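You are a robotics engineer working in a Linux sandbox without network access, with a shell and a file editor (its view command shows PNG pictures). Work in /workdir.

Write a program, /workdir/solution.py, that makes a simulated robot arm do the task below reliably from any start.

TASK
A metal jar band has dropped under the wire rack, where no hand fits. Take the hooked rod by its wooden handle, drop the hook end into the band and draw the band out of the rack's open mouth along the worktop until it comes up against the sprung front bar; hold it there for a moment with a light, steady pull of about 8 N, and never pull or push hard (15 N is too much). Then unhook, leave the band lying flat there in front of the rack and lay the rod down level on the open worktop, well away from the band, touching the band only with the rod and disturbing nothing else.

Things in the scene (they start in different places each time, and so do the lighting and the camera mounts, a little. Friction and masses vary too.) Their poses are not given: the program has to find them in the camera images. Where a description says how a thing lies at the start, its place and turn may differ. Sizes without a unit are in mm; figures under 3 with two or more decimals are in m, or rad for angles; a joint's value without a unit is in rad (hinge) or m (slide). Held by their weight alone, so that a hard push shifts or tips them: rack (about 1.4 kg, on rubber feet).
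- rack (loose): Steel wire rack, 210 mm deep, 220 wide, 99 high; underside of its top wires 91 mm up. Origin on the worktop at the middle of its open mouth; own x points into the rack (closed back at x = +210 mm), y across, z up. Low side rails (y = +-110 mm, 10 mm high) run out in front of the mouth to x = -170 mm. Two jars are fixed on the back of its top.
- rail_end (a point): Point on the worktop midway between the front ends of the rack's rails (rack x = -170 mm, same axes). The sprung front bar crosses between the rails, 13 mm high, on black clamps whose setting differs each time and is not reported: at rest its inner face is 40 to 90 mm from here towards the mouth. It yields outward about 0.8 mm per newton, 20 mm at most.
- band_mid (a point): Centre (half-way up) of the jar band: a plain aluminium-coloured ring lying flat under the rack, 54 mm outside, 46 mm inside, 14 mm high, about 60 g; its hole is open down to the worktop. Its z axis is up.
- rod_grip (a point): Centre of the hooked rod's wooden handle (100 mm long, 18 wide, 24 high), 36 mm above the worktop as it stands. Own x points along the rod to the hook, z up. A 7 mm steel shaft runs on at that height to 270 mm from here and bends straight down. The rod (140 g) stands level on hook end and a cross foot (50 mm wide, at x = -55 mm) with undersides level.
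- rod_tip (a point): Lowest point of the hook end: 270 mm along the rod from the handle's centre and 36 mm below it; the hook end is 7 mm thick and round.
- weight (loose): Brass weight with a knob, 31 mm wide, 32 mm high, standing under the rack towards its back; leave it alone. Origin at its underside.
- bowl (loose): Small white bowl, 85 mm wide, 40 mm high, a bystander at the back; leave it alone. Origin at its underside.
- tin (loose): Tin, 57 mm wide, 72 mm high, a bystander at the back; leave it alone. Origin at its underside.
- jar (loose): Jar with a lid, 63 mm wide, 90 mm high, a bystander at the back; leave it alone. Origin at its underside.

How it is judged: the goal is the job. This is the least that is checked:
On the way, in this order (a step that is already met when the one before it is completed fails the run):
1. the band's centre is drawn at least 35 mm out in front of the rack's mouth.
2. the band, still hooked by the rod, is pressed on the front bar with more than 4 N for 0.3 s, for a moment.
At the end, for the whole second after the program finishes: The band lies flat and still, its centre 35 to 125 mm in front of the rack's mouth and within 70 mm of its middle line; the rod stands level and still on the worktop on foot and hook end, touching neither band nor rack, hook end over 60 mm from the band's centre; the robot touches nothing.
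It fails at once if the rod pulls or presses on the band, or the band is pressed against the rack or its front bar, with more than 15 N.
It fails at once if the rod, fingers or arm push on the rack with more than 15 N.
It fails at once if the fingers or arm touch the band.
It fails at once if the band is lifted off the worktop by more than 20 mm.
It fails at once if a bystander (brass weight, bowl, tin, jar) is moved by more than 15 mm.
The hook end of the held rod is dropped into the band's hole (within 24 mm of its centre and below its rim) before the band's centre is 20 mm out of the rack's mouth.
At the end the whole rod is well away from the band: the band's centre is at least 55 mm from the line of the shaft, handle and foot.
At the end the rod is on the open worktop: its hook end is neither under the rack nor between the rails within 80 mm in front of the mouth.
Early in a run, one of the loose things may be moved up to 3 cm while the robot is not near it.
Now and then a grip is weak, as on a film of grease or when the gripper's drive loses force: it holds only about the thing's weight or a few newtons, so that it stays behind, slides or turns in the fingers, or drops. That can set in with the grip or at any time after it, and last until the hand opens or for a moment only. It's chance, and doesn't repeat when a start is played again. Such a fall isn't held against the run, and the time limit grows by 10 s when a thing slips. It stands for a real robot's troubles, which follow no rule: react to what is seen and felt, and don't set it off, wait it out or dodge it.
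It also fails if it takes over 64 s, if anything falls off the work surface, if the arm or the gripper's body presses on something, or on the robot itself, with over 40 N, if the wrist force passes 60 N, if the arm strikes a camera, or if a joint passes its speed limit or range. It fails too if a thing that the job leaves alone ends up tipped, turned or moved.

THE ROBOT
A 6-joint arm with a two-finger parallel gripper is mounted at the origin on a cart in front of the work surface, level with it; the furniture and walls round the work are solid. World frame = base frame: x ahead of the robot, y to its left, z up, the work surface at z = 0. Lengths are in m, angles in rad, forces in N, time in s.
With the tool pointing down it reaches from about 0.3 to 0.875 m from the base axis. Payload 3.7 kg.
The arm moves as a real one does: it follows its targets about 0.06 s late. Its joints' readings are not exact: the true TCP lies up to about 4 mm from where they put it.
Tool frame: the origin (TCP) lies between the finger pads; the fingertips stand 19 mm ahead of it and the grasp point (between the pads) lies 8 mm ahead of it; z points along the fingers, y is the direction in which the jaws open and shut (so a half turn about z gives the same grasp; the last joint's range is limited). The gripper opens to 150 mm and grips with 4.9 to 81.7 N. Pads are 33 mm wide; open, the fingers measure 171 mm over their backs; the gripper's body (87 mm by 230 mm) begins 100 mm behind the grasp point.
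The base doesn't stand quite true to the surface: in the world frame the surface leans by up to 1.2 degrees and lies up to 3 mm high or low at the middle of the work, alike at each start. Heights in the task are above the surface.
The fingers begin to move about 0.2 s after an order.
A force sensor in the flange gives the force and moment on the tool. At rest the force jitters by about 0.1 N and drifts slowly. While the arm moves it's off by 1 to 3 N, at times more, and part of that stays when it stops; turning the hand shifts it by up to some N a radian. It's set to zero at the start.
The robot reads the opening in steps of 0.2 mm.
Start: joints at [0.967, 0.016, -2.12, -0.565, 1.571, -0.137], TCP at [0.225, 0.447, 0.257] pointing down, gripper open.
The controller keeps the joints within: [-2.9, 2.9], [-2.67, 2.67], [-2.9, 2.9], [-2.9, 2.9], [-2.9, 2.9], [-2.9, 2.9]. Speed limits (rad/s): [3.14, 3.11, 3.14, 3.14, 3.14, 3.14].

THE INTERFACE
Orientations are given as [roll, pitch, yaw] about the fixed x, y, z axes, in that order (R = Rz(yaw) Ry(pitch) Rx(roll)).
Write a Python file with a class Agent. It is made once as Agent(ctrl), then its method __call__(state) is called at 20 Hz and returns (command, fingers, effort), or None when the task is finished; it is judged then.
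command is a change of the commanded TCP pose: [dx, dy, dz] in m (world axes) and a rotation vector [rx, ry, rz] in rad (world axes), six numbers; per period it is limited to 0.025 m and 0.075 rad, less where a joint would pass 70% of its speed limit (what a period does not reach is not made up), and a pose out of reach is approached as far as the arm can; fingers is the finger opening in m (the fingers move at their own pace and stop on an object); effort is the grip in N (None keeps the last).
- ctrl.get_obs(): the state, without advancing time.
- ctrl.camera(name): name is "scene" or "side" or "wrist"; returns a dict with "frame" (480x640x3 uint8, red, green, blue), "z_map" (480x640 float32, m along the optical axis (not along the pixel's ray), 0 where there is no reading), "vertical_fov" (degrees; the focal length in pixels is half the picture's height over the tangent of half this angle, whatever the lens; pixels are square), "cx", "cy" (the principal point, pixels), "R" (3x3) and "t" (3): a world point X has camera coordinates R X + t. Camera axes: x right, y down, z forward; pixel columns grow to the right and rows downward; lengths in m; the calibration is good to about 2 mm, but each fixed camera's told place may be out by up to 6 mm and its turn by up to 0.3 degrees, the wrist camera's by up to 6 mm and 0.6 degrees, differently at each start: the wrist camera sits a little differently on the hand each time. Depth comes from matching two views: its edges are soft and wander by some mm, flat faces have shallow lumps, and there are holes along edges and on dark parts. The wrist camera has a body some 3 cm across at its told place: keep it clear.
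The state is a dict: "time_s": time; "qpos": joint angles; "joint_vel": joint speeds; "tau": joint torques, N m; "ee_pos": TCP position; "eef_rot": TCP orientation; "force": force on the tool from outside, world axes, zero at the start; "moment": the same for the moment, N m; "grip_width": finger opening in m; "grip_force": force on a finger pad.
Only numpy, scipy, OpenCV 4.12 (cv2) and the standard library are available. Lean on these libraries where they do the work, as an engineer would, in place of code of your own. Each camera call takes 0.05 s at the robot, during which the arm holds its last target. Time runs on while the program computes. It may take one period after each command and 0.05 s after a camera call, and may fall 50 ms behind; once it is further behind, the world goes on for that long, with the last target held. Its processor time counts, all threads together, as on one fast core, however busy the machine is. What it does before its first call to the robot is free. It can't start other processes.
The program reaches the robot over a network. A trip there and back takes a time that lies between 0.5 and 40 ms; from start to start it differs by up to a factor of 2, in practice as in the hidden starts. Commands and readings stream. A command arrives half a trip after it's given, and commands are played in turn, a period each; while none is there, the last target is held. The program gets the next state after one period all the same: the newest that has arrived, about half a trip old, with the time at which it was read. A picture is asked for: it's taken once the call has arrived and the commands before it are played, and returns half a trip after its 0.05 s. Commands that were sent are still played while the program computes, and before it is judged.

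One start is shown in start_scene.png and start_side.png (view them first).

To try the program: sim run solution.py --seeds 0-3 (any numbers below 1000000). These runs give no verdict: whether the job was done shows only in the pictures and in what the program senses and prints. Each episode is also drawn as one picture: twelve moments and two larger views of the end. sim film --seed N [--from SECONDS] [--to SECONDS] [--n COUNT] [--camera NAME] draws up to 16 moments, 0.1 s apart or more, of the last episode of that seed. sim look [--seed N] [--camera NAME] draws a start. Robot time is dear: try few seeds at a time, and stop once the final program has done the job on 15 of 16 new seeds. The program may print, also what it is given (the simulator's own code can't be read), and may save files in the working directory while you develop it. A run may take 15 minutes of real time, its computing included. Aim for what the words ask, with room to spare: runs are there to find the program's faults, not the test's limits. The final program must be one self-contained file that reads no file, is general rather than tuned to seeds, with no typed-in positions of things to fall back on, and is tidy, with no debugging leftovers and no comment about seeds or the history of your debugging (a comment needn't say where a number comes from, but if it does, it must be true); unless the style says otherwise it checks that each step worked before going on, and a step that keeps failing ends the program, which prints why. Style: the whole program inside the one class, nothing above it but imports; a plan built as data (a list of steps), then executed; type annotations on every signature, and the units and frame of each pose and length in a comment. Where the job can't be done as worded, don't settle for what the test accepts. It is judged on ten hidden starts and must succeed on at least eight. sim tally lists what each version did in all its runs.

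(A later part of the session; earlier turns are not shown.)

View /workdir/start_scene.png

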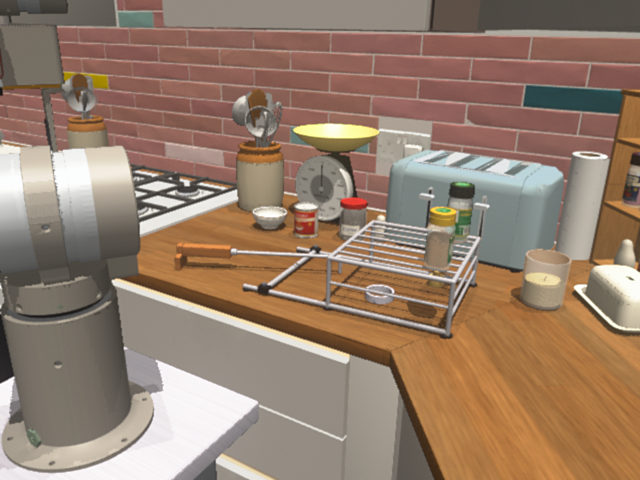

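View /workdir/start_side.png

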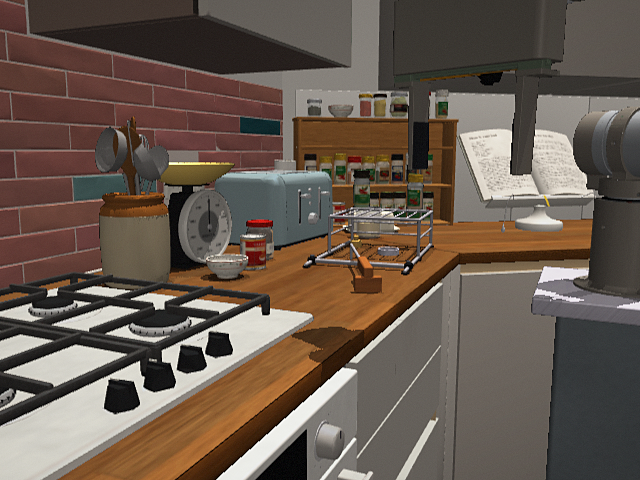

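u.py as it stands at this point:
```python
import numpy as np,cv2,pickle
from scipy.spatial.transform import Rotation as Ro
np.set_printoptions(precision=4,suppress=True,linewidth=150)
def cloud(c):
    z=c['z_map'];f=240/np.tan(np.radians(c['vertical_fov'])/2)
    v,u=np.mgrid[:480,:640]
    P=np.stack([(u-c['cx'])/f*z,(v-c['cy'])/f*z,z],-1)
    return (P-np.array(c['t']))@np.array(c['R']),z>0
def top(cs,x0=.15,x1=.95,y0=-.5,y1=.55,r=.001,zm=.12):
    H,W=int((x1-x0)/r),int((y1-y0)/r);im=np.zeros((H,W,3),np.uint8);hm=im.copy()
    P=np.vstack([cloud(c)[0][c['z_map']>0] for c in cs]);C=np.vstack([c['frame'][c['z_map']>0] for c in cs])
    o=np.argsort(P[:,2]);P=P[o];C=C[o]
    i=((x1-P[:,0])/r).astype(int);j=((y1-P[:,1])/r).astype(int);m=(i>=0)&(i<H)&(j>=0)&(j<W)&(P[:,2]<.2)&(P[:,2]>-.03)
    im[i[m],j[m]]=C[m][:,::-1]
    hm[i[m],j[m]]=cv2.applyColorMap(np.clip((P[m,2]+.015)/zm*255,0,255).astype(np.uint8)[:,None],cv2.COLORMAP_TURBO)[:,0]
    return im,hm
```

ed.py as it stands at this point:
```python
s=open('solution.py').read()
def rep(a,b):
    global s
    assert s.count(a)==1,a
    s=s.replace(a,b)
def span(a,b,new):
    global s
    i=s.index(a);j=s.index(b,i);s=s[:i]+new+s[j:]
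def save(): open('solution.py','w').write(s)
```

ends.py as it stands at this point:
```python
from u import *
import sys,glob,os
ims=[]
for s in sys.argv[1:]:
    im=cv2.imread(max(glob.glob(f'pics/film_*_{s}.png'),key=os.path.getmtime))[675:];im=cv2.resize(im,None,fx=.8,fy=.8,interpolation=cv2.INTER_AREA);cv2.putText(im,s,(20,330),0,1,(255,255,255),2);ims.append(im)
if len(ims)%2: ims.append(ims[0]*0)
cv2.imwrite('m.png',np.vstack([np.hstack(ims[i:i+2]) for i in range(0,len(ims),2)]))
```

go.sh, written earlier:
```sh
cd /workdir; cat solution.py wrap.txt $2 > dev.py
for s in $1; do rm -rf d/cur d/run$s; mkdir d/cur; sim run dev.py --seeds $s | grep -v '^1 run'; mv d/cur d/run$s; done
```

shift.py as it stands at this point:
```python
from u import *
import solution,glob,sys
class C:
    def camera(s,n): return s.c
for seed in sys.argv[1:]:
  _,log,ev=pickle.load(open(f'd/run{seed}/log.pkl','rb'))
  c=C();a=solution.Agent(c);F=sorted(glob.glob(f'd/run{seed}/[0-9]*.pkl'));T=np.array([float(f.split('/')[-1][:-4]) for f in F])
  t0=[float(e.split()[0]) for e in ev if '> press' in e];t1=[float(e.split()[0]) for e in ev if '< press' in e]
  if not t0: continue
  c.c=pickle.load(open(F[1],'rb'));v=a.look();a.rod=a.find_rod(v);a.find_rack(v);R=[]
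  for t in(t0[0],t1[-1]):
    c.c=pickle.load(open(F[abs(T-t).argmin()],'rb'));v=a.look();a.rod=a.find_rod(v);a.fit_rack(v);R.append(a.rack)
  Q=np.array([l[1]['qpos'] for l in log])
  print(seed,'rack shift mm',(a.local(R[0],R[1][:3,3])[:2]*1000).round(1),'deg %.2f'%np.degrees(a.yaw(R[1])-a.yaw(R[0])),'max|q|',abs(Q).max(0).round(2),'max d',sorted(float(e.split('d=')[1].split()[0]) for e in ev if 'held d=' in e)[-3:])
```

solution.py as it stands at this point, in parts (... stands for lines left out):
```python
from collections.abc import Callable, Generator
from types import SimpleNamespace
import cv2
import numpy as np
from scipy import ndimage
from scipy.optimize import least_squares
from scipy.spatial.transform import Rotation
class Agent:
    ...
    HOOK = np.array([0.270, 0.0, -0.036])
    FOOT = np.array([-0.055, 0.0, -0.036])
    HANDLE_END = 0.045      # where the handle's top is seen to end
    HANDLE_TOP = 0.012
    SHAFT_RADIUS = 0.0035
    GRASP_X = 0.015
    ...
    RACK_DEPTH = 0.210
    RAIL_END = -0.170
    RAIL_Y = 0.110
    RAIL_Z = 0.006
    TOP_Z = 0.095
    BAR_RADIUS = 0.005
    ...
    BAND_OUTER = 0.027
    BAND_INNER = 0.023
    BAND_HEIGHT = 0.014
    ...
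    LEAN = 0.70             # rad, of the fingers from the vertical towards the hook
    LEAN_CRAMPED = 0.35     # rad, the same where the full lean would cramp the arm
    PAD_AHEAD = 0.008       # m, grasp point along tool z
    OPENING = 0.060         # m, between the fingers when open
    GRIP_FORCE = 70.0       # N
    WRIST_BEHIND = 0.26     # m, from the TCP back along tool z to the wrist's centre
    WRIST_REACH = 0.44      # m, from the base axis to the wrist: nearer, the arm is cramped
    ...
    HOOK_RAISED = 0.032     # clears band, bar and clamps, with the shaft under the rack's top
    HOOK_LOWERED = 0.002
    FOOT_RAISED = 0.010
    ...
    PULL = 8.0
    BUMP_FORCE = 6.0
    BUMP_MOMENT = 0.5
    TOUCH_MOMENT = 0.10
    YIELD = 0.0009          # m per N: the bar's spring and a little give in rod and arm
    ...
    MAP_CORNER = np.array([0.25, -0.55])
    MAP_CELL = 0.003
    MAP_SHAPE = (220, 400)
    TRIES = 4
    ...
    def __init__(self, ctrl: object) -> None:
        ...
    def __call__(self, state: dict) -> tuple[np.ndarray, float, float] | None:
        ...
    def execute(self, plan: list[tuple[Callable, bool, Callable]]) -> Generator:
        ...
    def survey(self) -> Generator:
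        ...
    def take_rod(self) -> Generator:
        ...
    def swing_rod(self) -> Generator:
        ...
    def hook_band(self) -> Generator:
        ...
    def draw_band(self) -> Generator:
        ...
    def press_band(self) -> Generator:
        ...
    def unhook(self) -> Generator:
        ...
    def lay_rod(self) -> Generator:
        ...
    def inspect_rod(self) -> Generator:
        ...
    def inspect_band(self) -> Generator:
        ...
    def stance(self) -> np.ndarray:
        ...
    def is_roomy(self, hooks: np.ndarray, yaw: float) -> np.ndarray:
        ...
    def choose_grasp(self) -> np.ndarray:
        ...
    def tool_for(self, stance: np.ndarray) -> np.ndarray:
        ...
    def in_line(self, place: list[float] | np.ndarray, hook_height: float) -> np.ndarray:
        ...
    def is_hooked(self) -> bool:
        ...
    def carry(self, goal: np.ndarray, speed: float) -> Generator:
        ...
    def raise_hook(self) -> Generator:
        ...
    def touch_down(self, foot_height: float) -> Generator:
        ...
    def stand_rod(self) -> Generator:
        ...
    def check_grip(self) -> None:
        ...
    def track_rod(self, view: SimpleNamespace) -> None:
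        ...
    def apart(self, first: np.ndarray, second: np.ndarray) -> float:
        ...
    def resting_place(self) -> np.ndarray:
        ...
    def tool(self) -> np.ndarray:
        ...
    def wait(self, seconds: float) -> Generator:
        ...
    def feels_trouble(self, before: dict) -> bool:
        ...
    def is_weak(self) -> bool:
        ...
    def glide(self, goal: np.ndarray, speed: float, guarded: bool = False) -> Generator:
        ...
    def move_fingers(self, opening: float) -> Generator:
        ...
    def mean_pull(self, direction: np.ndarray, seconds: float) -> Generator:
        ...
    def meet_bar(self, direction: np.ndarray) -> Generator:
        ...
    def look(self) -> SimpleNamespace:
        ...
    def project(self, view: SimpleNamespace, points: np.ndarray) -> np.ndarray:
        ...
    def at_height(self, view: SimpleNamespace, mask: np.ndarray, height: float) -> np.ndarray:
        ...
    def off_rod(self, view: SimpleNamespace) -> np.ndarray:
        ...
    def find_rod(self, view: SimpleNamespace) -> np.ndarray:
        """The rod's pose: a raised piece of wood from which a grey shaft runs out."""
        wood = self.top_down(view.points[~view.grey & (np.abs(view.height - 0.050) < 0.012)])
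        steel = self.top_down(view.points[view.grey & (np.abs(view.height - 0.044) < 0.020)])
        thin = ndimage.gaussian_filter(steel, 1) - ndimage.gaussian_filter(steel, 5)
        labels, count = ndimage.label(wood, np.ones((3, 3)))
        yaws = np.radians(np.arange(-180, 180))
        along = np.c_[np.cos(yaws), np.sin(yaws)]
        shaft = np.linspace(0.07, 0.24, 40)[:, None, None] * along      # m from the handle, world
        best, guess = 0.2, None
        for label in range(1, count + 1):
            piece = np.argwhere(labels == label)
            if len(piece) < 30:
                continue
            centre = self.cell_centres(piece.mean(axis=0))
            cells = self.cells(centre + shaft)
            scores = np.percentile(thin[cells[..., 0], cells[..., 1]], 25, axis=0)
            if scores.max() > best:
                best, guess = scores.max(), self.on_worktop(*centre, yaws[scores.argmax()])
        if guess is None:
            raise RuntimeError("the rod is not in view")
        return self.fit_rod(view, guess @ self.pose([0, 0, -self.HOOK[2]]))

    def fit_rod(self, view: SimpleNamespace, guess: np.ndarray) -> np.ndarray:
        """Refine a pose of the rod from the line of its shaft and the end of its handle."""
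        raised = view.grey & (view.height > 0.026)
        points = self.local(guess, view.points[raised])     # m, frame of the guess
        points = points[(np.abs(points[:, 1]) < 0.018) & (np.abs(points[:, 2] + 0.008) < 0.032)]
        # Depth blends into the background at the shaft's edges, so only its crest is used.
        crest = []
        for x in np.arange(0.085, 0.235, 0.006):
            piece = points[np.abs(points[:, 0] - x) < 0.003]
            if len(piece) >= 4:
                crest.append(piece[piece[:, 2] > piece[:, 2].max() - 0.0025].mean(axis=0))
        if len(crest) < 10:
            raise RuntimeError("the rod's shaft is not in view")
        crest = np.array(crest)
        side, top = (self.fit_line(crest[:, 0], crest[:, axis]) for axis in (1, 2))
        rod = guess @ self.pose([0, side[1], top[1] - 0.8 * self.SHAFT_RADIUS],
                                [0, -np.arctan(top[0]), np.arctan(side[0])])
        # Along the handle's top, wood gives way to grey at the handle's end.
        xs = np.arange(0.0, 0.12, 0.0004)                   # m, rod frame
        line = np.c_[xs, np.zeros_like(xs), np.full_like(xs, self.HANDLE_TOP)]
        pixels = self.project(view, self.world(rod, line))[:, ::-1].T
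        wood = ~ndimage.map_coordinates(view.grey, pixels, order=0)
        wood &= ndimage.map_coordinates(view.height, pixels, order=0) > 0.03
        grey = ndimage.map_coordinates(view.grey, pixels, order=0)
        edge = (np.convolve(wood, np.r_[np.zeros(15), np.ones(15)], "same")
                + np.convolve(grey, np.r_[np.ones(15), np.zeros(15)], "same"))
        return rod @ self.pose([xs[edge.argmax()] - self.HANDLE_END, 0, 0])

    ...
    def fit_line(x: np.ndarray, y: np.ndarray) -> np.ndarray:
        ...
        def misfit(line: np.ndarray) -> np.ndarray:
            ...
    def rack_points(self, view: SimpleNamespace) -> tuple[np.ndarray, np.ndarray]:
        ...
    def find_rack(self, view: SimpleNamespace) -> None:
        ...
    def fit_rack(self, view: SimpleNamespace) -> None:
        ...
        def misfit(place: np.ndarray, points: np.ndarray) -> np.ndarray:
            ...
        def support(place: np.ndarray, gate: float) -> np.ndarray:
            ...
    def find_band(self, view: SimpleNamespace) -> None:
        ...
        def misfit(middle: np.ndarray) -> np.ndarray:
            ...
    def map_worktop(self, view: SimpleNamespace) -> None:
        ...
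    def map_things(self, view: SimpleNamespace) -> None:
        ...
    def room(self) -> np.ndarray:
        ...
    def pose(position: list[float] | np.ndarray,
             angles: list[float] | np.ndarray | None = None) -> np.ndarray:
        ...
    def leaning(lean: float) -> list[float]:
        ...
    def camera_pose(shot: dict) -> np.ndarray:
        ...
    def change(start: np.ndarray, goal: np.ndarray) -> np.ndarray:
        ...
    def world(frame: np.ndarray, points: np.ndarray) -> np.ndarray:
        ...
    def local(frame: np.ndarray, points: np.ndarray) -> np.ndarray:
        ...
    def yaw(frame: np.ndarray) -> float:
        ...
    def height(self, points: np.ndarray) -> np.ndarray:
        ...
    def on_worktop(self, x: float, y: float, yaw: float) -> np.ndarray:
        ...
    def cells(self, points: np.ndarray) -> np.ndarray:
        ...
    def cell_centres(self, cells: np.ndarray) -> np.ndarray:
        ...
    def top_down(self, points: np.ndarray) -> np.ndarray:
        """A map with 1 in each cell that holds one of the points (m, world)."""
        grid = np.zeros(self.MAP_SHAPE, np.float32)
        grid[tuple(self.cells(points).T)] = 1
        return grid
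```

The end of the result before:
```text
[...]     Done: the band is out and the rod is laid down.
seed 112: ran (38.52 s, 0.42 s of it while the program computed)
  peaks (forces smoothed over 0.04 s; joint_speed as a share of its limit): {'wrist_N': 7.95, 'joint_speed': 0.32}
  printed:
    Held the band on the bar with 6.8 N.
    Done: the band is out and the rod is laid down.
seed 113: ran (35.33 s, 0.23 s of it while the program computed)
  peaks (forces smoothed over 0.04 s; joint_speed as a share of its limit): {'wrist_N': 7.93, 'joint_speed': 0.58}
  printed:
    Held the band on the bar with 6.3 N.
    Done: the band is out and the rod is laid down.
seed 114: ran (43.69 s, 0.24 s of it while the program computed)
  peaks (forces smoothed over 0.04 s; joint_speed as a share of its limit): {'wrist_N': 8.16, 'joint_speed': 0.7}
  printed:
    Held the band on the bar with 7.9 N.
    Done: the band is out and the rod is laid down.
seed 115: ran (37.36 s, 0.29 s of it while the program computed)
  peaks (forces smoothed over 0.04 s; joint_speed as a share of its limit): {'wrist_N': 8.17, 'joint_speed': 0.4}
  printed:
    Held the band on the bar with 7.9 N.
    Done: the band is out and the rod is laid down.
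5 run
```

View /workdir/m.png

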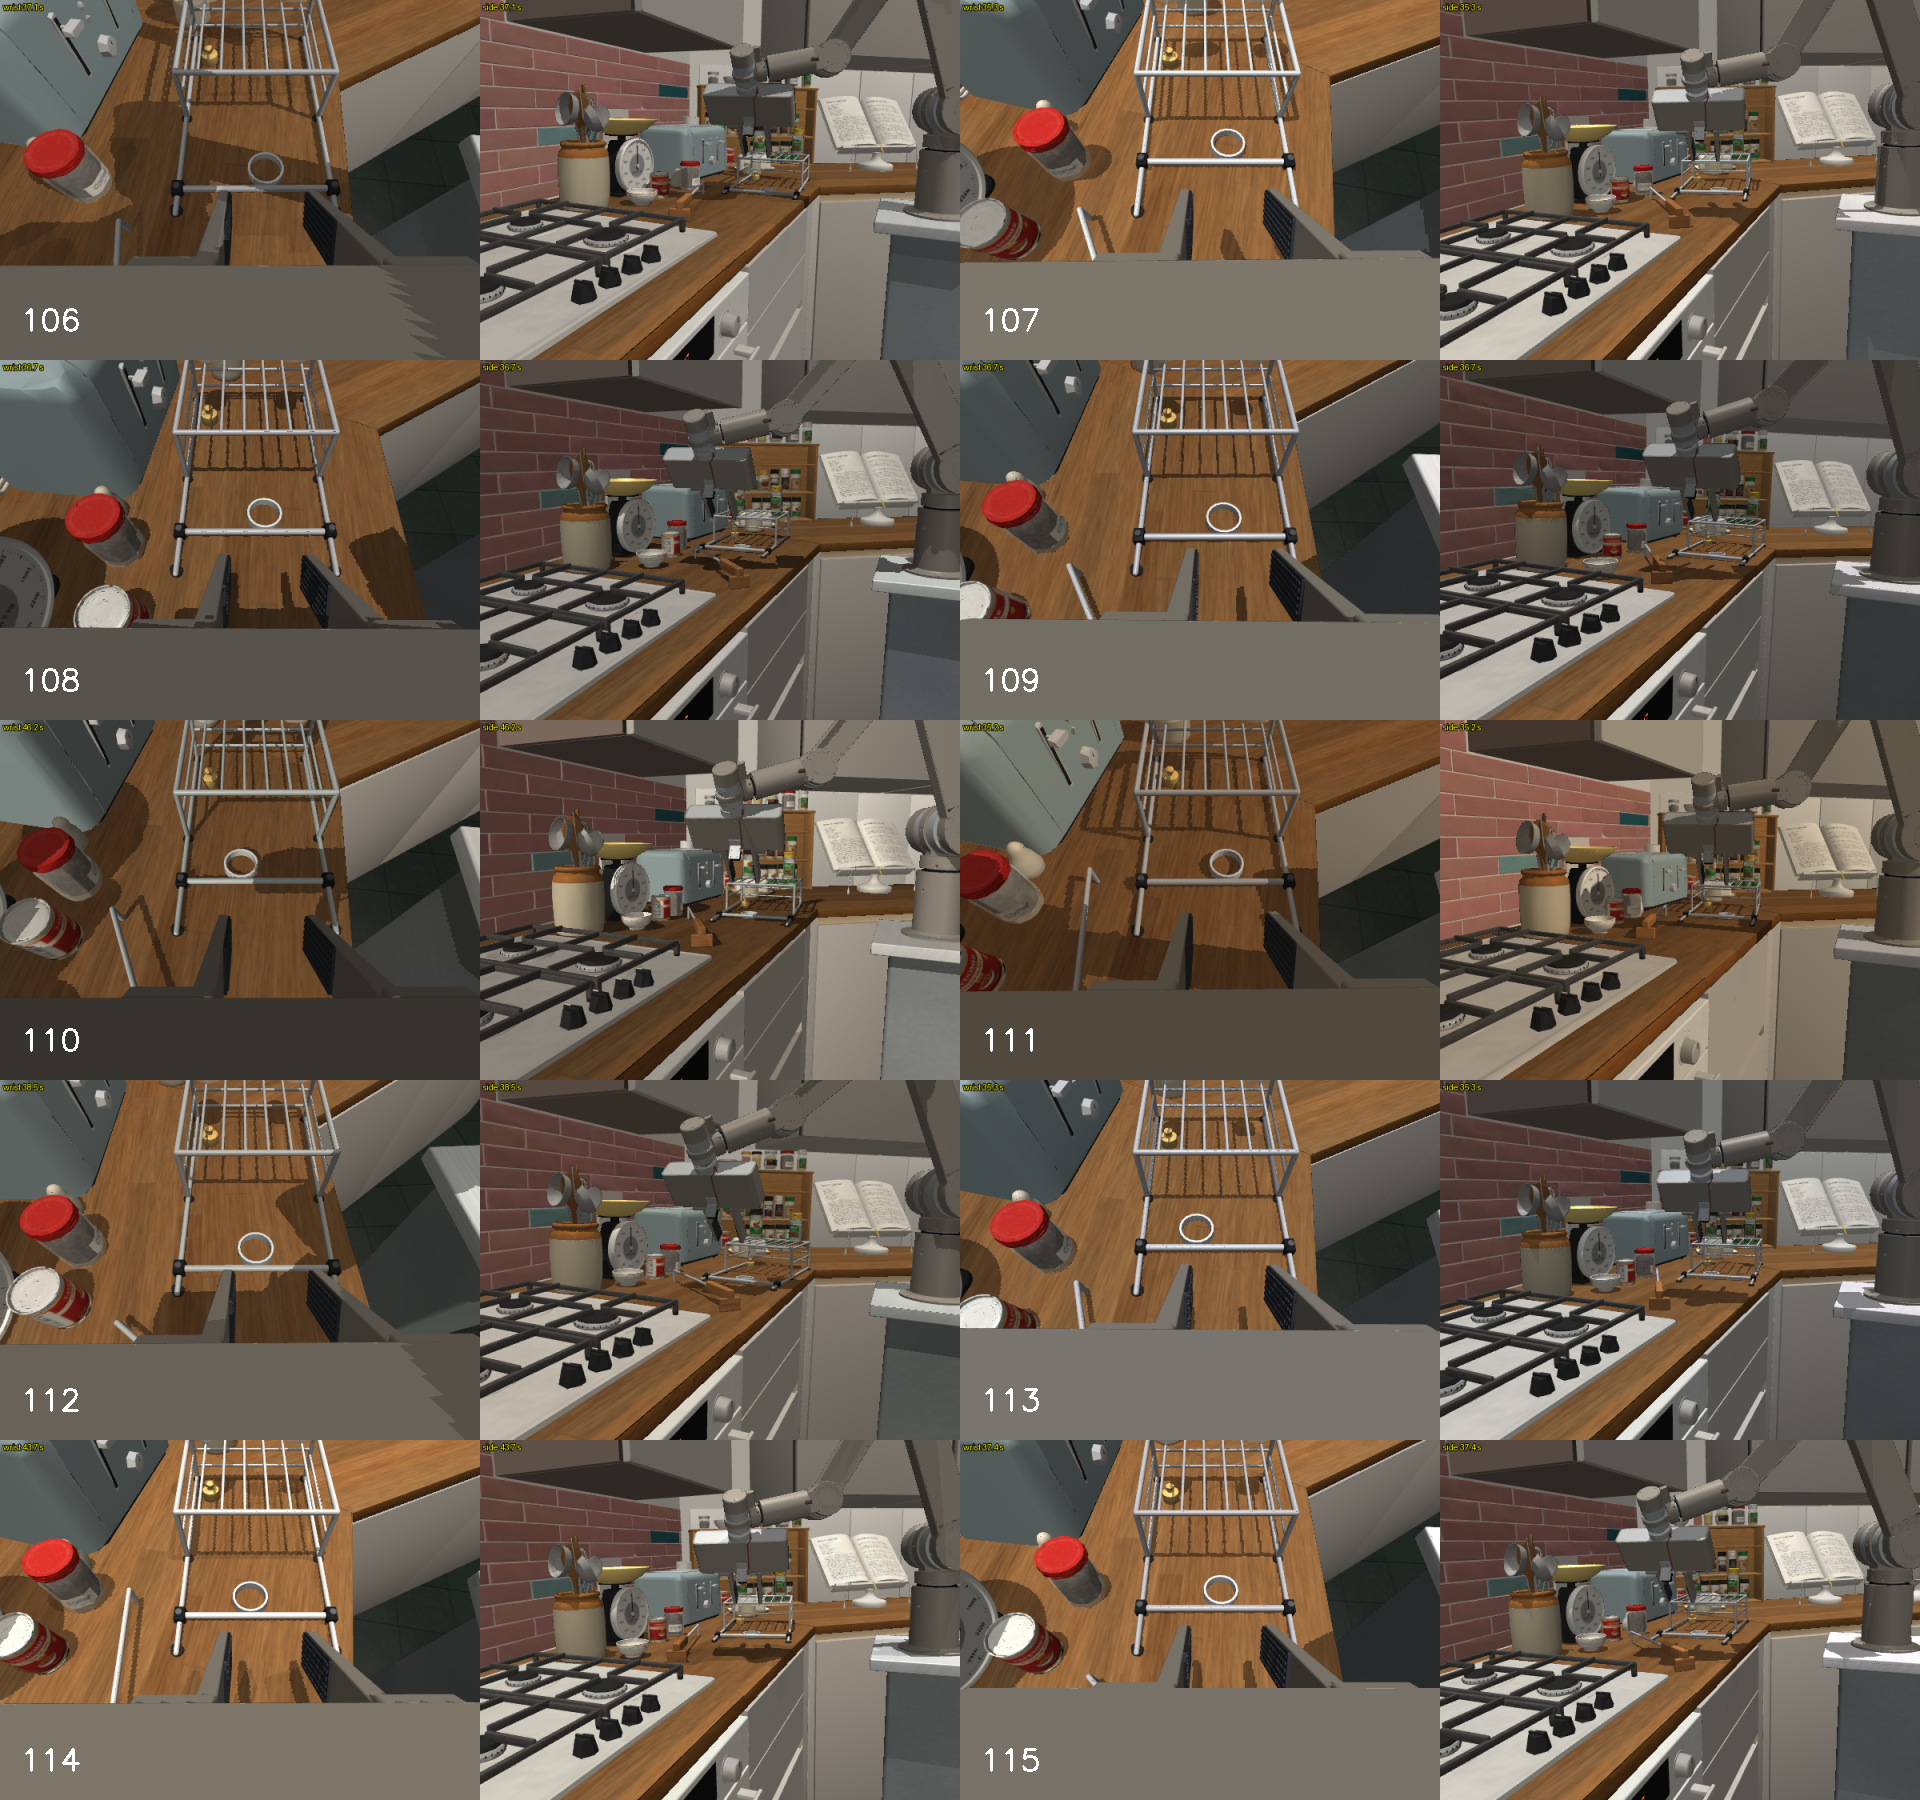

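```bash
cd /workdir; sim film --seed 110 --from 35 --to 37.5 --n 6 --camera wrist; cp $(ls -t pics/part* | head -1) m.png; bash go.sh 110; python3 shift.py 110
sed 's/^            if scores.max() > best:\n                best, guess//; s/^            scores = np.percentile(thin.*/&\n            if scores.max()>.1: self.dbg.append((len(piece),centre.round(3).tolist(),round(float(scores.max()),2)))/; s/^        if len(crest) < 10:/        self.dbg.append(len(crest))\n&/' solution.py > dbg.py
cat > t6.py <<'E'
from u import *
import dbg,glob
class C:
    def camera(s,n): return s.c
for seed in (110,0,2,3,4,5,6,7,8):
  _,log,ev=pickle.load(open(f'd/run{seed}/log.pkl','rb'))
  c=C();a=dbg.Agent(c);F=sorted(glob.glob(f'd/run{seed}/[0-9]*.pkl'))
  for f in F[1:4]+F[-2:-1] if seed!=110 else F[1:-1]:
    c.c=pickle.load(open(f,'rb'));a.dbg=[]
    try: a.find_rod(a.look())
    except RuntimeError as e: a.dbg.append(str(e))
    print(f,a.dbg)
E
python3 t6.py
```

View /workdir/m.png

```text
picture: /workdir/pics/part_3_110.png
seed 110: ran (46.34 s, 0.26 s of it while the program computed)
  peaks (forces smoothed over 0.04 s; joint_speed as a share of its limit): {'wrist_N': 10.68, 'joint_speed': 0.35}
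  printed:
    8.1 s, hook_band: the rod slipped in the fingers
    Held the band on the bar with 5.7 N.
    36.5 s, inspect_rod: the rod's shaft is not in view
    Done: the band is out and the rod is laid down.
seed 110 drawn, picture: /workdir/pics/film_42_110.png
110 rack shift mm [-1.7 -0.1] deg -0.01 max|q| [0.97 0.8  2.44 1.36 1.57 2.26] max d [1.1, 1.1, 5.0]
d/run110/02.50.pkl [(236, [0.449, 0.333], 0.58), 25]
d/run110/05.12.pkl [(218, [0.467, 0.311], 0.58), 25]
d/run110/05.67.pkl [(175, [0.473, 0.304], 0.58), 25]
d/run110/07.17.pkl [(190, [0.472, 0.305], 0.59), 25]
d/run110/08.07.pkl [(187, [0.472, 0.307], 0.6), 25]
d/run110/10.22.pkl [(185, [0.473, 0.306], 0.51), 25]
d/run110/11.78.pkl [(191, [0.471, 0.306], 0.59), 25]
d/run110/12.63.pkl [(168, [0.468, 0.307], 0.5), 25]
d/run110/13.53.pkl [(161, [0.464, 0.298], 0.56), 23]
d/run110/14.43.pkl [(177, [0.464, 0.277], 0.55), 25]
d/run110/15.33.pkl [(161, [0.467, 0.247], 0.51), 25]
d/run110/16.09.pkl [(168, [0.478, 0.206], 0.5), 25]
d/run110/16.79.pkl [(147, [0.491, 0.165], 0.51), 25]
d/run110/17.49.pkl [(189, [0.504, 0.118], 0.5), 24]
d/run110/19.65.pkl [(188, [0.505, 0.116], 0.51), 25]
d/run110/20.25.pkl [(186, [0.505, 0.116], 0.5), 25]
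d/run110/21.55.pkl [(191, [0.497, 0.181], 0.58), 25]
d/run110/22.86.pkl [(193, [0.49, 0.241], 0.5), 25]
d/run110/25.21.pkl [(190, [0.487, 0.258], 0.52), 25]
d/run110/29.07.pkl [(189, [0.489, 0.242], 0.58), 25]
d/run110/29.67.pkl [(190, [0.491, 0.235], 0.59), 25]
d/run110/30.22.pkl [(145, [0.489, 0.243], 0.53), 24]
d/run110/31.02.pkl [(186, [0.503, 0.27], 0.5), 24]
d/run110/31.77.pkl [(153, [0.517, 0.295], 0.48), 25]
d/run110/32.52.pkl [(179, [0.537, 0.308], 0.54), (31, [0.908, 0.208], 0.56), 2, "the rod's shaft is not in view"]
d/run110/36.53.pkl [(166, [0.54, 0.307], 0.54), (41, [0.908, 0.211], 0.59), 2, "the rod's shaft is not in view"]
d/run110/37.08.pkl [(182, [0.54, 0.308], 0.59), (36, [0.908, 0.215], 0.54), 25]
d/run110/38.63.pkl [(188, [0.538, 0.31], 0.58), 25]
d/run110/39.43.pkl [(162, [0.536, 0.311], 0.47), (35, [0.908, 0.214], 0.45), 25]
d/run110/39.99.pkl [(175, [0.536, 0.31], 0.49), (35, [0.908, 0.214], 0.46), 24]
d/run110/43.84.pkl [(163, [0.542, 0.306], 0.57), (44, [0.908, 0.215], 0.55), 25]
d/run0/02.50.pkl [(240, [0.444, 0.241], 0.59), 25]
d/run0/04.05.pkl [(235, [0.452, 0.222], 0.59), 25]
d/run0/05.65.pkl [(154, [0.464, 0.212], 0.4), 20]
d/run0/57.62.pkl [(160, [0.475, 0.326], 0.59), 25]
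d/run2/02.50.pkl [(230, [0.468, 0.198], 0.56), 25]
d/run2/04.23.pkl [(190, [0.48, 0.194], 0.58), 25]
d/run2/05.83.pkl [(177, [0.484, 0.19], 0.57), 25]
d/run2/40.27.pkl [(158, [0.482, 0.32], 0.58), 25]
d/run3/02.50.pkl [(251, [0.534, 0.255], 0.58), 25]
d/run3/05.12.pkl [(155, [0.547, 0.239], 0.59), 25]
d/run3/06.62.pkl [(171, [0.546, 0.24], 0.6), 25]
d/run3/39.42.pkl [(146, [0.61, 0.298], 0.59), (47, [0.757, 0.172], 0.2), (43, [0.908, 0.198], 0.48), 25]
d/run4/02.50.pkl [(254, [0.43, 0.325], 0.51), 25]
d/run4/04.61.pkl [(177, [0.464, 0.308], 0.51), 25]
d/run4/05.16.pkl [(133, [0.472, 0.303], 0.51), 25]
d/run4/41.05.pkl [(112, [0.504, 0.316], 0.51), (50, [0.734, 0.109], 0.39), 25]
d/run5/02.50.pkl [(256, [0.477, 0.314], 0.56), 25]
d/run5/04.97.pkl [(57, [0.479, 0.294], 0.52), 25]
d/run5/05.52.pkl [(124, [0.469, 0.304], 0.58), 25]
d/run5/32.70.pkl [(100, [0.625, 0.268], 0.52), 25]
d/run6/02.50.pkl [(248, [0.44, 0.349], 0.58), 25]
d/run6/05.02.pkl [(202, [0.469, 0.339], 0.57), 25]
d/run6/05.57.pkl [(171, [0.474, 0.333], 0.59), 25]
d/run6/33.13.pkl [(157, [0.621, 0.224], 0.53), 25]
d/run7/02.50.pkl [(228, [0.443, 0.196], 0.47), 25]
d/run7/04.90.pkl [(154, [0.448, 0.174], 0.59), 25]
d/run7/06.56.pkl [(153, [0.448, 0.175], 0.34), 19]
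d/run7/48.42.pkl [(144, [0.616, 0.29], 0.56), 25]
d/run8/02.50.pkl [(233, [0.454, 0.314], 0.51), 25]
d/run8/05.55.pkl [(165, [0.464, 0.296], 0.58), 25]
d/run8/07.05.pkl [(184, [0.465, 0.299], 0.56), 25]
d/run8/37.17.pkl [(156, [0.582, 0.303], 0.54), 25]
```

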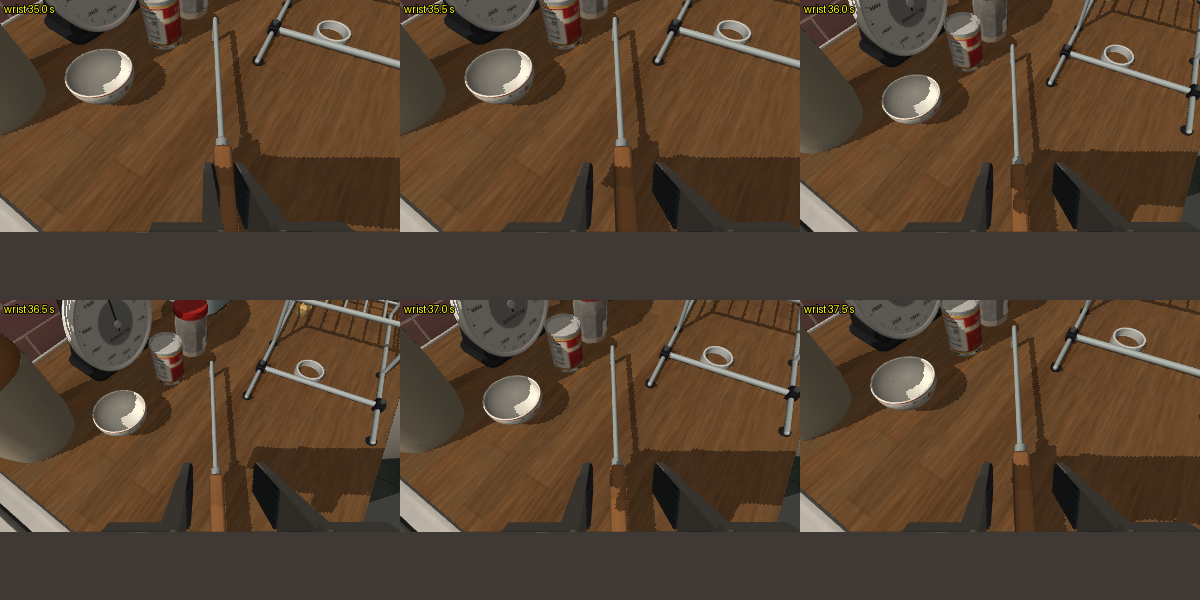

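```bash
cd /workdir; python3 - <<'E'
from ed import *
rep('''        grid[tuple(self.cells(points).T)] = 1
''','''        grid[tuple(self.cells(points).T)] = 1
        grid[[0, -1]] = grid[:, [0, -1]] = 0                # the border collects what is outside
''')
rep('''            scores = np.percentile(thin[cells[..., 0], cells[..., 1]], 25, axis=0)
''','''            size = min(len(piece) / 100, 1)                 # a scrap counts less than a handle
            scores = size * np.percentile(thin[cells[..., 0], cells[..., 1]], 25, axis=0)
''')
save()
E
cat > t7.py <<'E'
from u import *
import dbg,solution,glob
class C:
    def camera(s,n): return s.c
n=0
for seed in (110,0,2,3,4,5,6,7,8):
  c=C();a=dbg.Agent(c);b=solution.Agent(c);a.dbg=[]
  for f in sorted(glob.glob(f'd/run{seed}/[0-9]*.pkl'))[1:-1]:
    c.c=pickle.load(open(f,'rb'));R=[];n+=1
    for g in(a,b):
      try: R.append(g.find_rod(g.look())[:3,3])
      except RuntimeError as e: R.append(np.full(3,np.nan))
    if not np.linalg.norm(R[0]-R[1])<.001: print(f,R)
print(n,'pictures')
_,log,ev=pickle.load(open('d/run110/log.pkl','rb'));F=np.array([l[1]['force'] for l in log])
for i in range(4,len(F)):
    if np.linalg.norm(F[i]-F[i-4])>5: print(log[i][0],'%.2f'%log[i][1]['time_s'],(F[i]-F[i-4]).round(1),log[i][1]['grip_width'])
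E
python3 t7.py
```

```text
d/run110/32.52.pkl [array([nan, nan, nan]), array([0.5332, 0.321 , 0.0571])]
d/run110/36.53.pkl [array([nan, nan, nan]), array([0.5348, 0.3147, 0.0369])]
262 pictures
hook_band 7.88 [1.8 0.7 5.5] 0.017794
hook_band 7.92 [-1.7  1.5 13.2] 0.017794
hook_band 7.97 [-1.6  1.6 11.5] 0.017794
hook_band 8.03 [-2.3  1.3 12.5] 0.017794
touch_down 8.07 [-2.5  0.8  7.1] 0.017794
touch_down 8.32 [ 2.8  0.1 -5.6] 0.017794
touch_down 8.38 [ 2.4 -0.8 -8.3] 0.017794
touch_down 8.43 [ 0.8 -0.2 -8.9] 0.017794
touch_down 8.47 [-1.3 -0.6 -6.9] 0.017794
```

```bash
cd /workdir; for r in 200-203 204-207; do sim run solution.py --seeds $r | grep -v -e drawn -e printed; done; python3 ends.py $(seq 200 207)
```

View /workdir/m.png

```text
seed 200: ran (35.46 s, 0.19 s of it while the program computed)
  peaks (forces smoothed over 0.04 s; joint_speed as a share of its limit): {'wrist_N': 7.24, 'joint_speed': 0.31}
    Held the band on the bar with 5.7 N.
    Done: the band is out and the rod is laid down.
seed 201: ran (37.19 s, 0.28 s of it while the program computed)
  peaks (forces smoothed over 0.04 s; joint_speed as a share of its limit): {'wrist_N': 7.69, 'joint_speed': 0.41}
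    Held the band on the bar with 6.4 N.
    Done: the band is out and the rod is laid down.
seed 202: ran (35.72 s, 0.25 s of it while the program computed)
  peaks (forces smoothed over 0.04 s; joint_speed as a share of its limit): {'wrist_N': 8.46, 'joint_speed': 0.35}
    Held the band on the bar with 6.8 N.
    Done: the band is out and the rod is laid down.
seed 203: ran (38.0 s, 0.23 s of it while the program computed)
  peaks (forces smoothed over 0.04 s; joint_speed as a share of its limit): {'wrist_N': 8.13, 'joint_speed': 0.52}
    Held the band on the bar with 6.6 N.
    Done: the band is out and the rod is laid down.
4 run
seed 204: ran (41.62 s, 0.23 s of it while the program computed)
  peaks (forces smoothed over 0.04 s; joint_speed as a share of its limit): {'wrist_N': 6.93, 'joint_speed': 0.62}
    Held the band on the bar with 5.3 N.
    Done: the band is out and the rod is laid down.
seed 205: ran (36.72 s, 0.25 s of it while the program computed)
  peaks (forces smoothed over 0.04 s; joint_speed as a share of its limit): {'wrist_N': 6.87, 'joint_speed': 0.36}
    Held the band on the bar with 6.0 N.
    Done: the band is out and the rod is laid down.
seed 206: ran (37.83 s, 0.31 s of it while the program computed)
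  peaks (forces smoothed over 0.04 s; joint_speed as a share of its limit): {'wrist_N': 7.99, 'joint_speed': 0.59}
    Held the band on the bar with 6.4 N.
    Done: the band is out and the rod is laid down.
seed 207: ran (35.98 s, 0.28 s of it while the program computed)
  peaks (forces smoothed over 0.04 s; joint_speed as a share of its limit): {'wrist_N': 6.63, 'joint_speed': 0.5}
    Held the band on the bar with 6.1 N.
    Done: the band is out and the rod is laid down.
4 run
```

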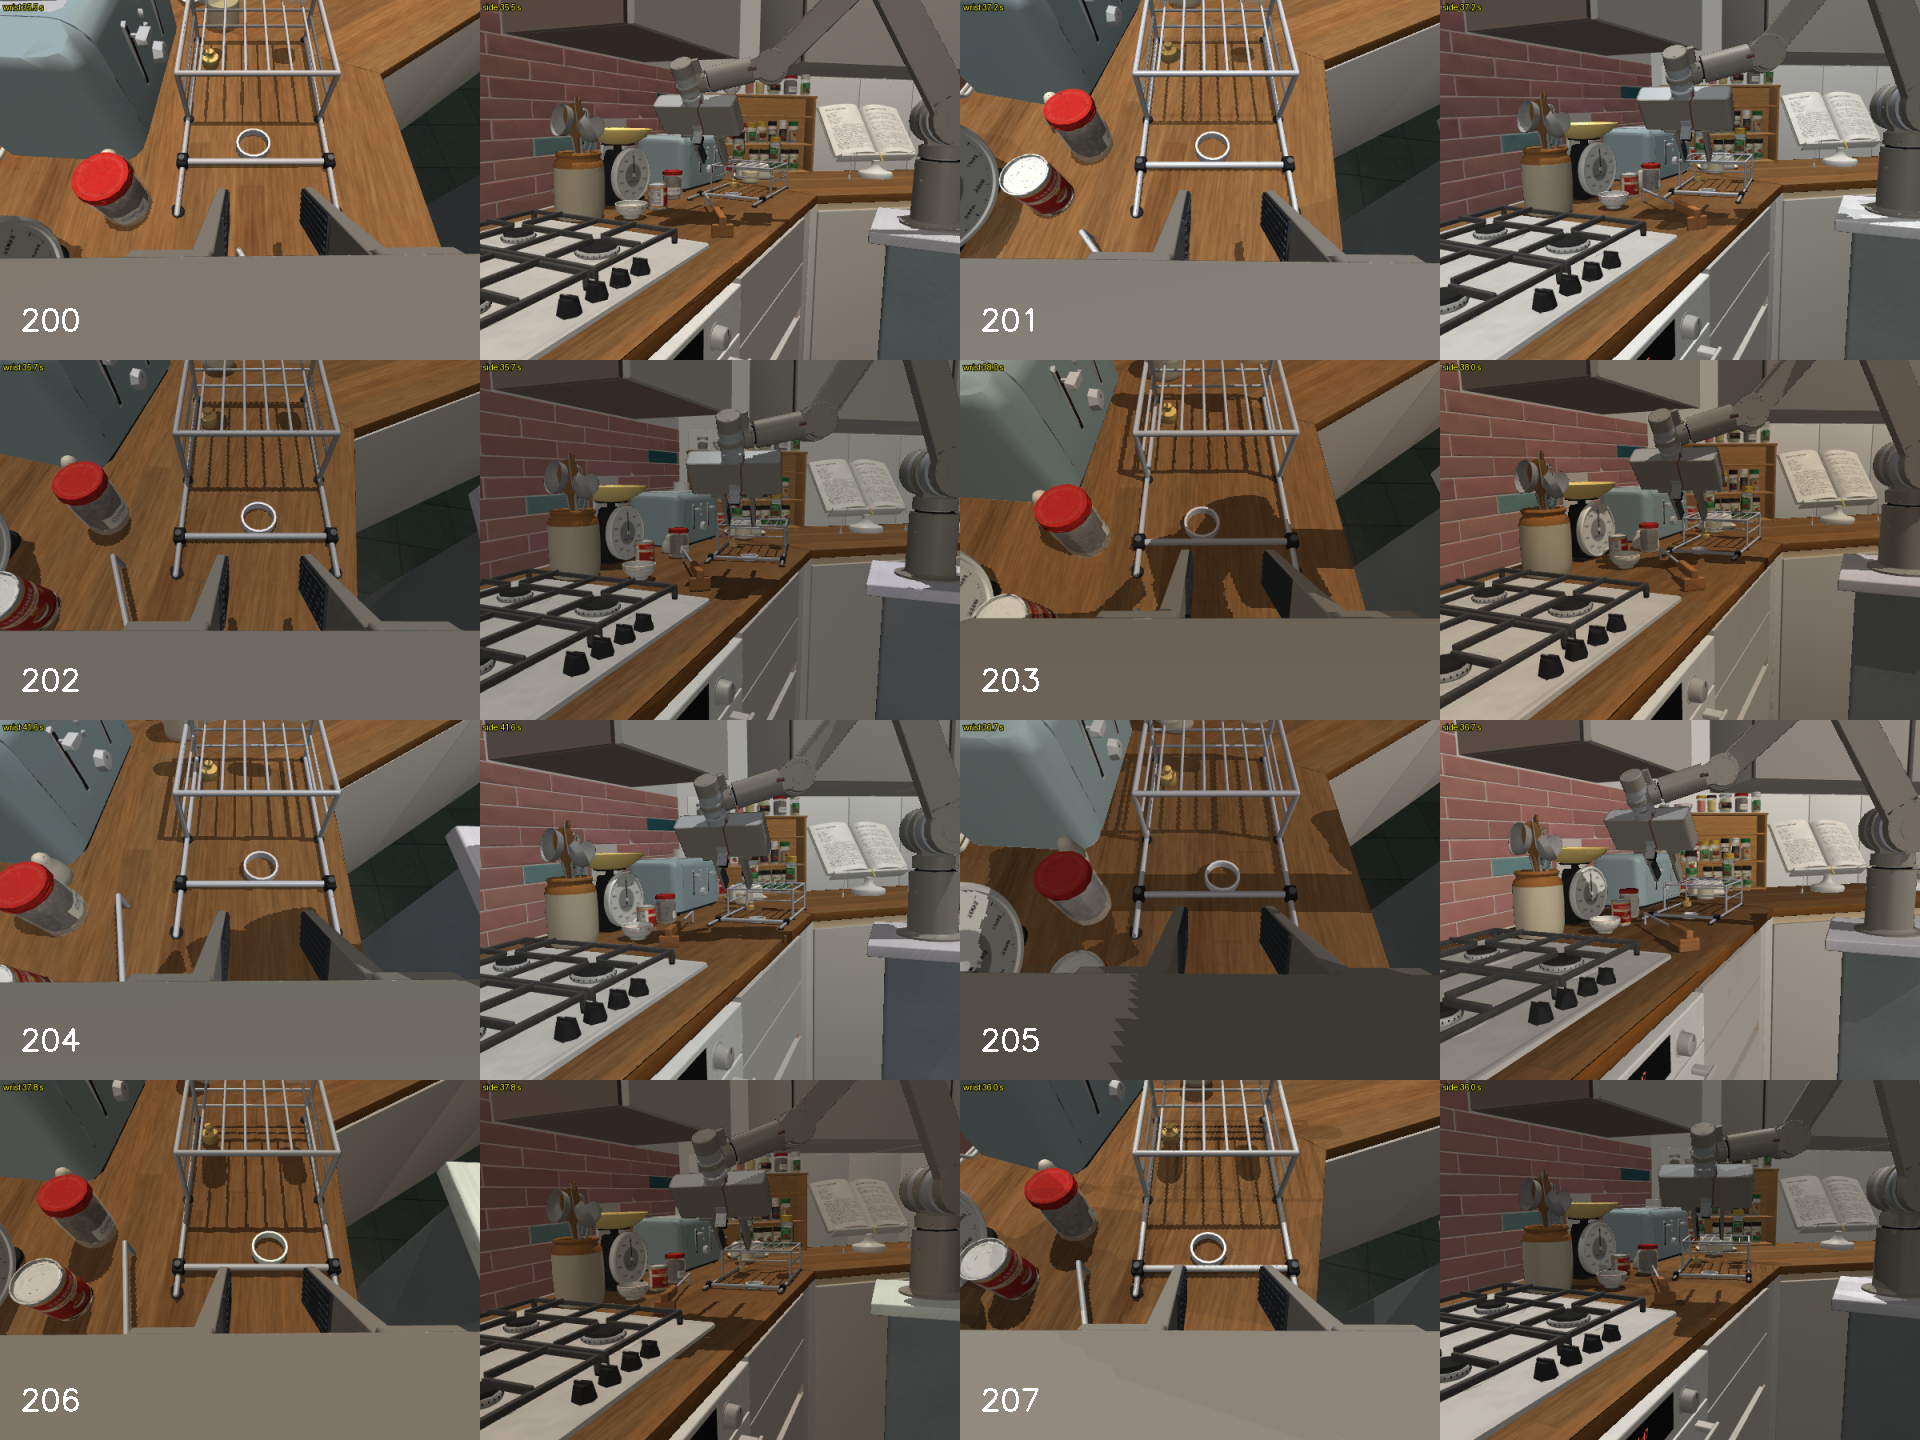

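```bash
cd /workdir; for r in 208-211 212-215; do sim run solution.py --seeds $r | grep -v -e drawn -e printed; done; python3 ends.py $(seq 208 215); sim tally | tail -8; python3 - <<'E'
import ast
t=ast.parse(open('solution.py').read());print([type(n).__name__ for n in t.body])
print('unannotated',[f.name for f in ast.walk(t) if isinstance(f,ast.FunctionDef) and (f.returns is None or any(a.annotation is None and a.arg!='self' for a in f.args.args))])
E
```

View /workdir/m.png

```text
seed 208: ran (44.18 s, 0.24 s of it while the program computed)
  peaks (forces smoothed over 0.04 s; joint_speed as a share of its limit): {'wrist_N': 8.49, 'joint_speed': 0.63}
    Held the band on the bar with 7.7 N.
    Done: the band is out and the rod is laid down.
seed 209: ran (38.09 s, 0.26 s of it while the program computed)
  peaks (forces smoothed over 0.04 s; joint_speed as a share of its limit): {'wrist_N': 8.5, 'joint_speed': 0.37}
    Held the band on the bar with 7.7 N.
    Done: the band is out and the rod is laid down.
seed 210: ran (42.37 s, 0.26 s of it while the program computed)
  peaks (forces smoothed over 0.04 s; joint_speed as a share of its limit): {'wrist_N': 6.51, 'joint_speed': 0.58}
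    Held the band on the bar with 5.9 N.
    Done: the band is out and the rod is laid down.
seed 211: ran (36.12 s, 0.27 s of it while the program computed)
  peaks (forces smoothed over 0.04 s; joint_speed as a share of its limit): {'wrist_N': 7.74, 'joint_speed': 0.32}
    Held the band on the bar with 6.3 N.
    Done: the band is out and the rod is laid down.
4 run
seed 212: ran (44.58 s, 0.21 s of it while the program computed)
  peaks (forces smoothed over 0.04 s; joint_speed as a share of its limit): {'wrist_N': 6.73, 'joint_speed': 0.39}
    7.4 s, hook_band: the grip has lost its force
    20.0 s, hook_band: the rod slipped in the fingers
    Held the band on the bar with 6.0 N.
    Done: the band is out and the rod is laid down.
seed 213: ran (35.69 s, 0.23 s of it while the program computed)
  peaks (forces smoothed over 0.04 s; joint_speed as a share of its limit): {'wrist_N': 7.47, 'joint_speed': 0.38}
    Held the band on the bar with 6.0 N.
    Done: the band is out and the rod is laid down.
seed 214: ran (38.4 s, 0.25 s of it while the program computed)
  peaks (forces smoothed over 0.04 s; joint_speed as a share of its limit): {'wrist_N': 8.01, 'joint_speed': 0.31}
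    7.2 s, hook_band: the grip has lost its force
    Held the band on the bar with 6.6 N.
    Done: the band is out and the rod is laid down.
seed 215: ran (35.38 s, 0.24 s of it while the program computed)
  peaks (forces smoothed over 0.04 s; joint_speed as a share of its limit): {'wrist_N': 8.16, 'joint_speed': 0.52}
    Held the band on the bar with 6.6 N.
    Done: the band is out and the rod is laid down.
4 run
version 10, dev.py: 1 runs, on seeds 3; peak wrist force 7 N, highest fall 0 mm, largest shift of a thing to be left alone 0 mm
version 11, dev.py: 1 runs, on seeds 2; peak wrist force 6 N, highest fall 2 mm, largest shift of a thing to be left alone 0 mm
version 12, dev.py: 1 runs, on seeds 7; peak wrist force 7 N, highest fall 3 mm, largest shift of a thing to be left alone 0 mm
version 13, dev.py: 1 runs, on seeds 8; peak wrist force 8 N, highest fall 1 mm, largest shift of a thing to be left alone 0 mm
version 14, dev.py: 1 runs, on seeds 3; peak wrist force 7 N, highest fall 0 mm, largest shift of a thing to be left alone 0 mm
version 15, solution.py: 16 runs, on seeds 100-115; peak wrist force 8 N, highest fall 0 mm, largest shift of a thing to be left alone 0 mm
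version 16, dev.py: 1 runs, on seeds 110; peak wrist force 11 N, highest fall 0 mm, largest shift of a thing to be left alone 0 mm
version 17, solution.py as it stands: 16 runs, on seeds 200-215; peak wrist force 8 N, highest fall 1 mm, largest shift of a thing to be left alone 0 mm
['ImportFrom', 'ImportFrom', 'Import', 'Import', 'ImportFrom', 'ImportFrom', 'ImportFrom', 'ClassDef']
unannotated []
```

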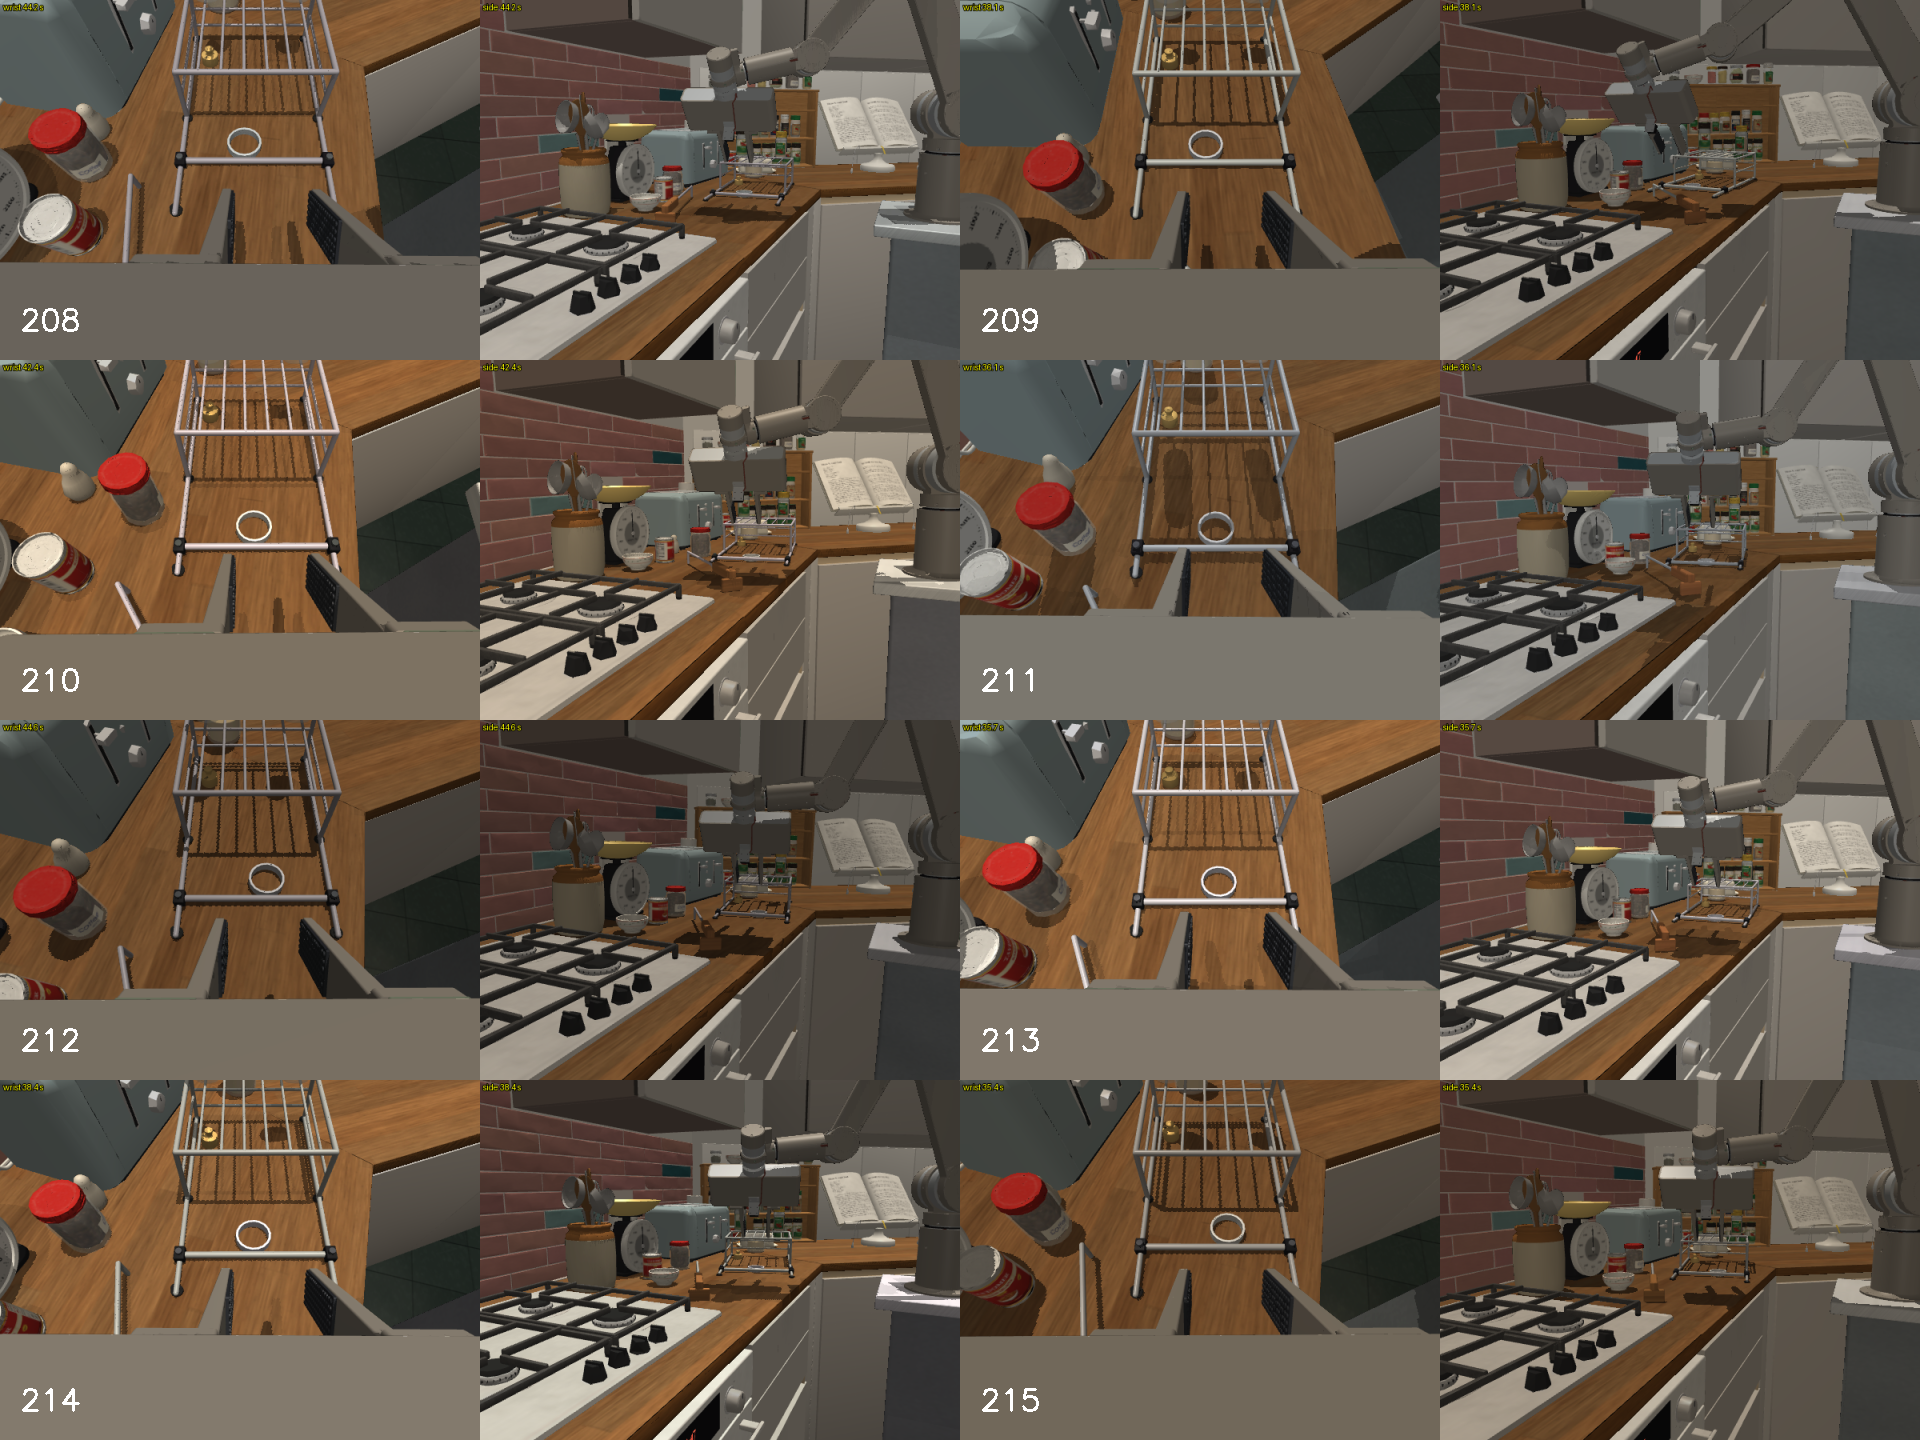

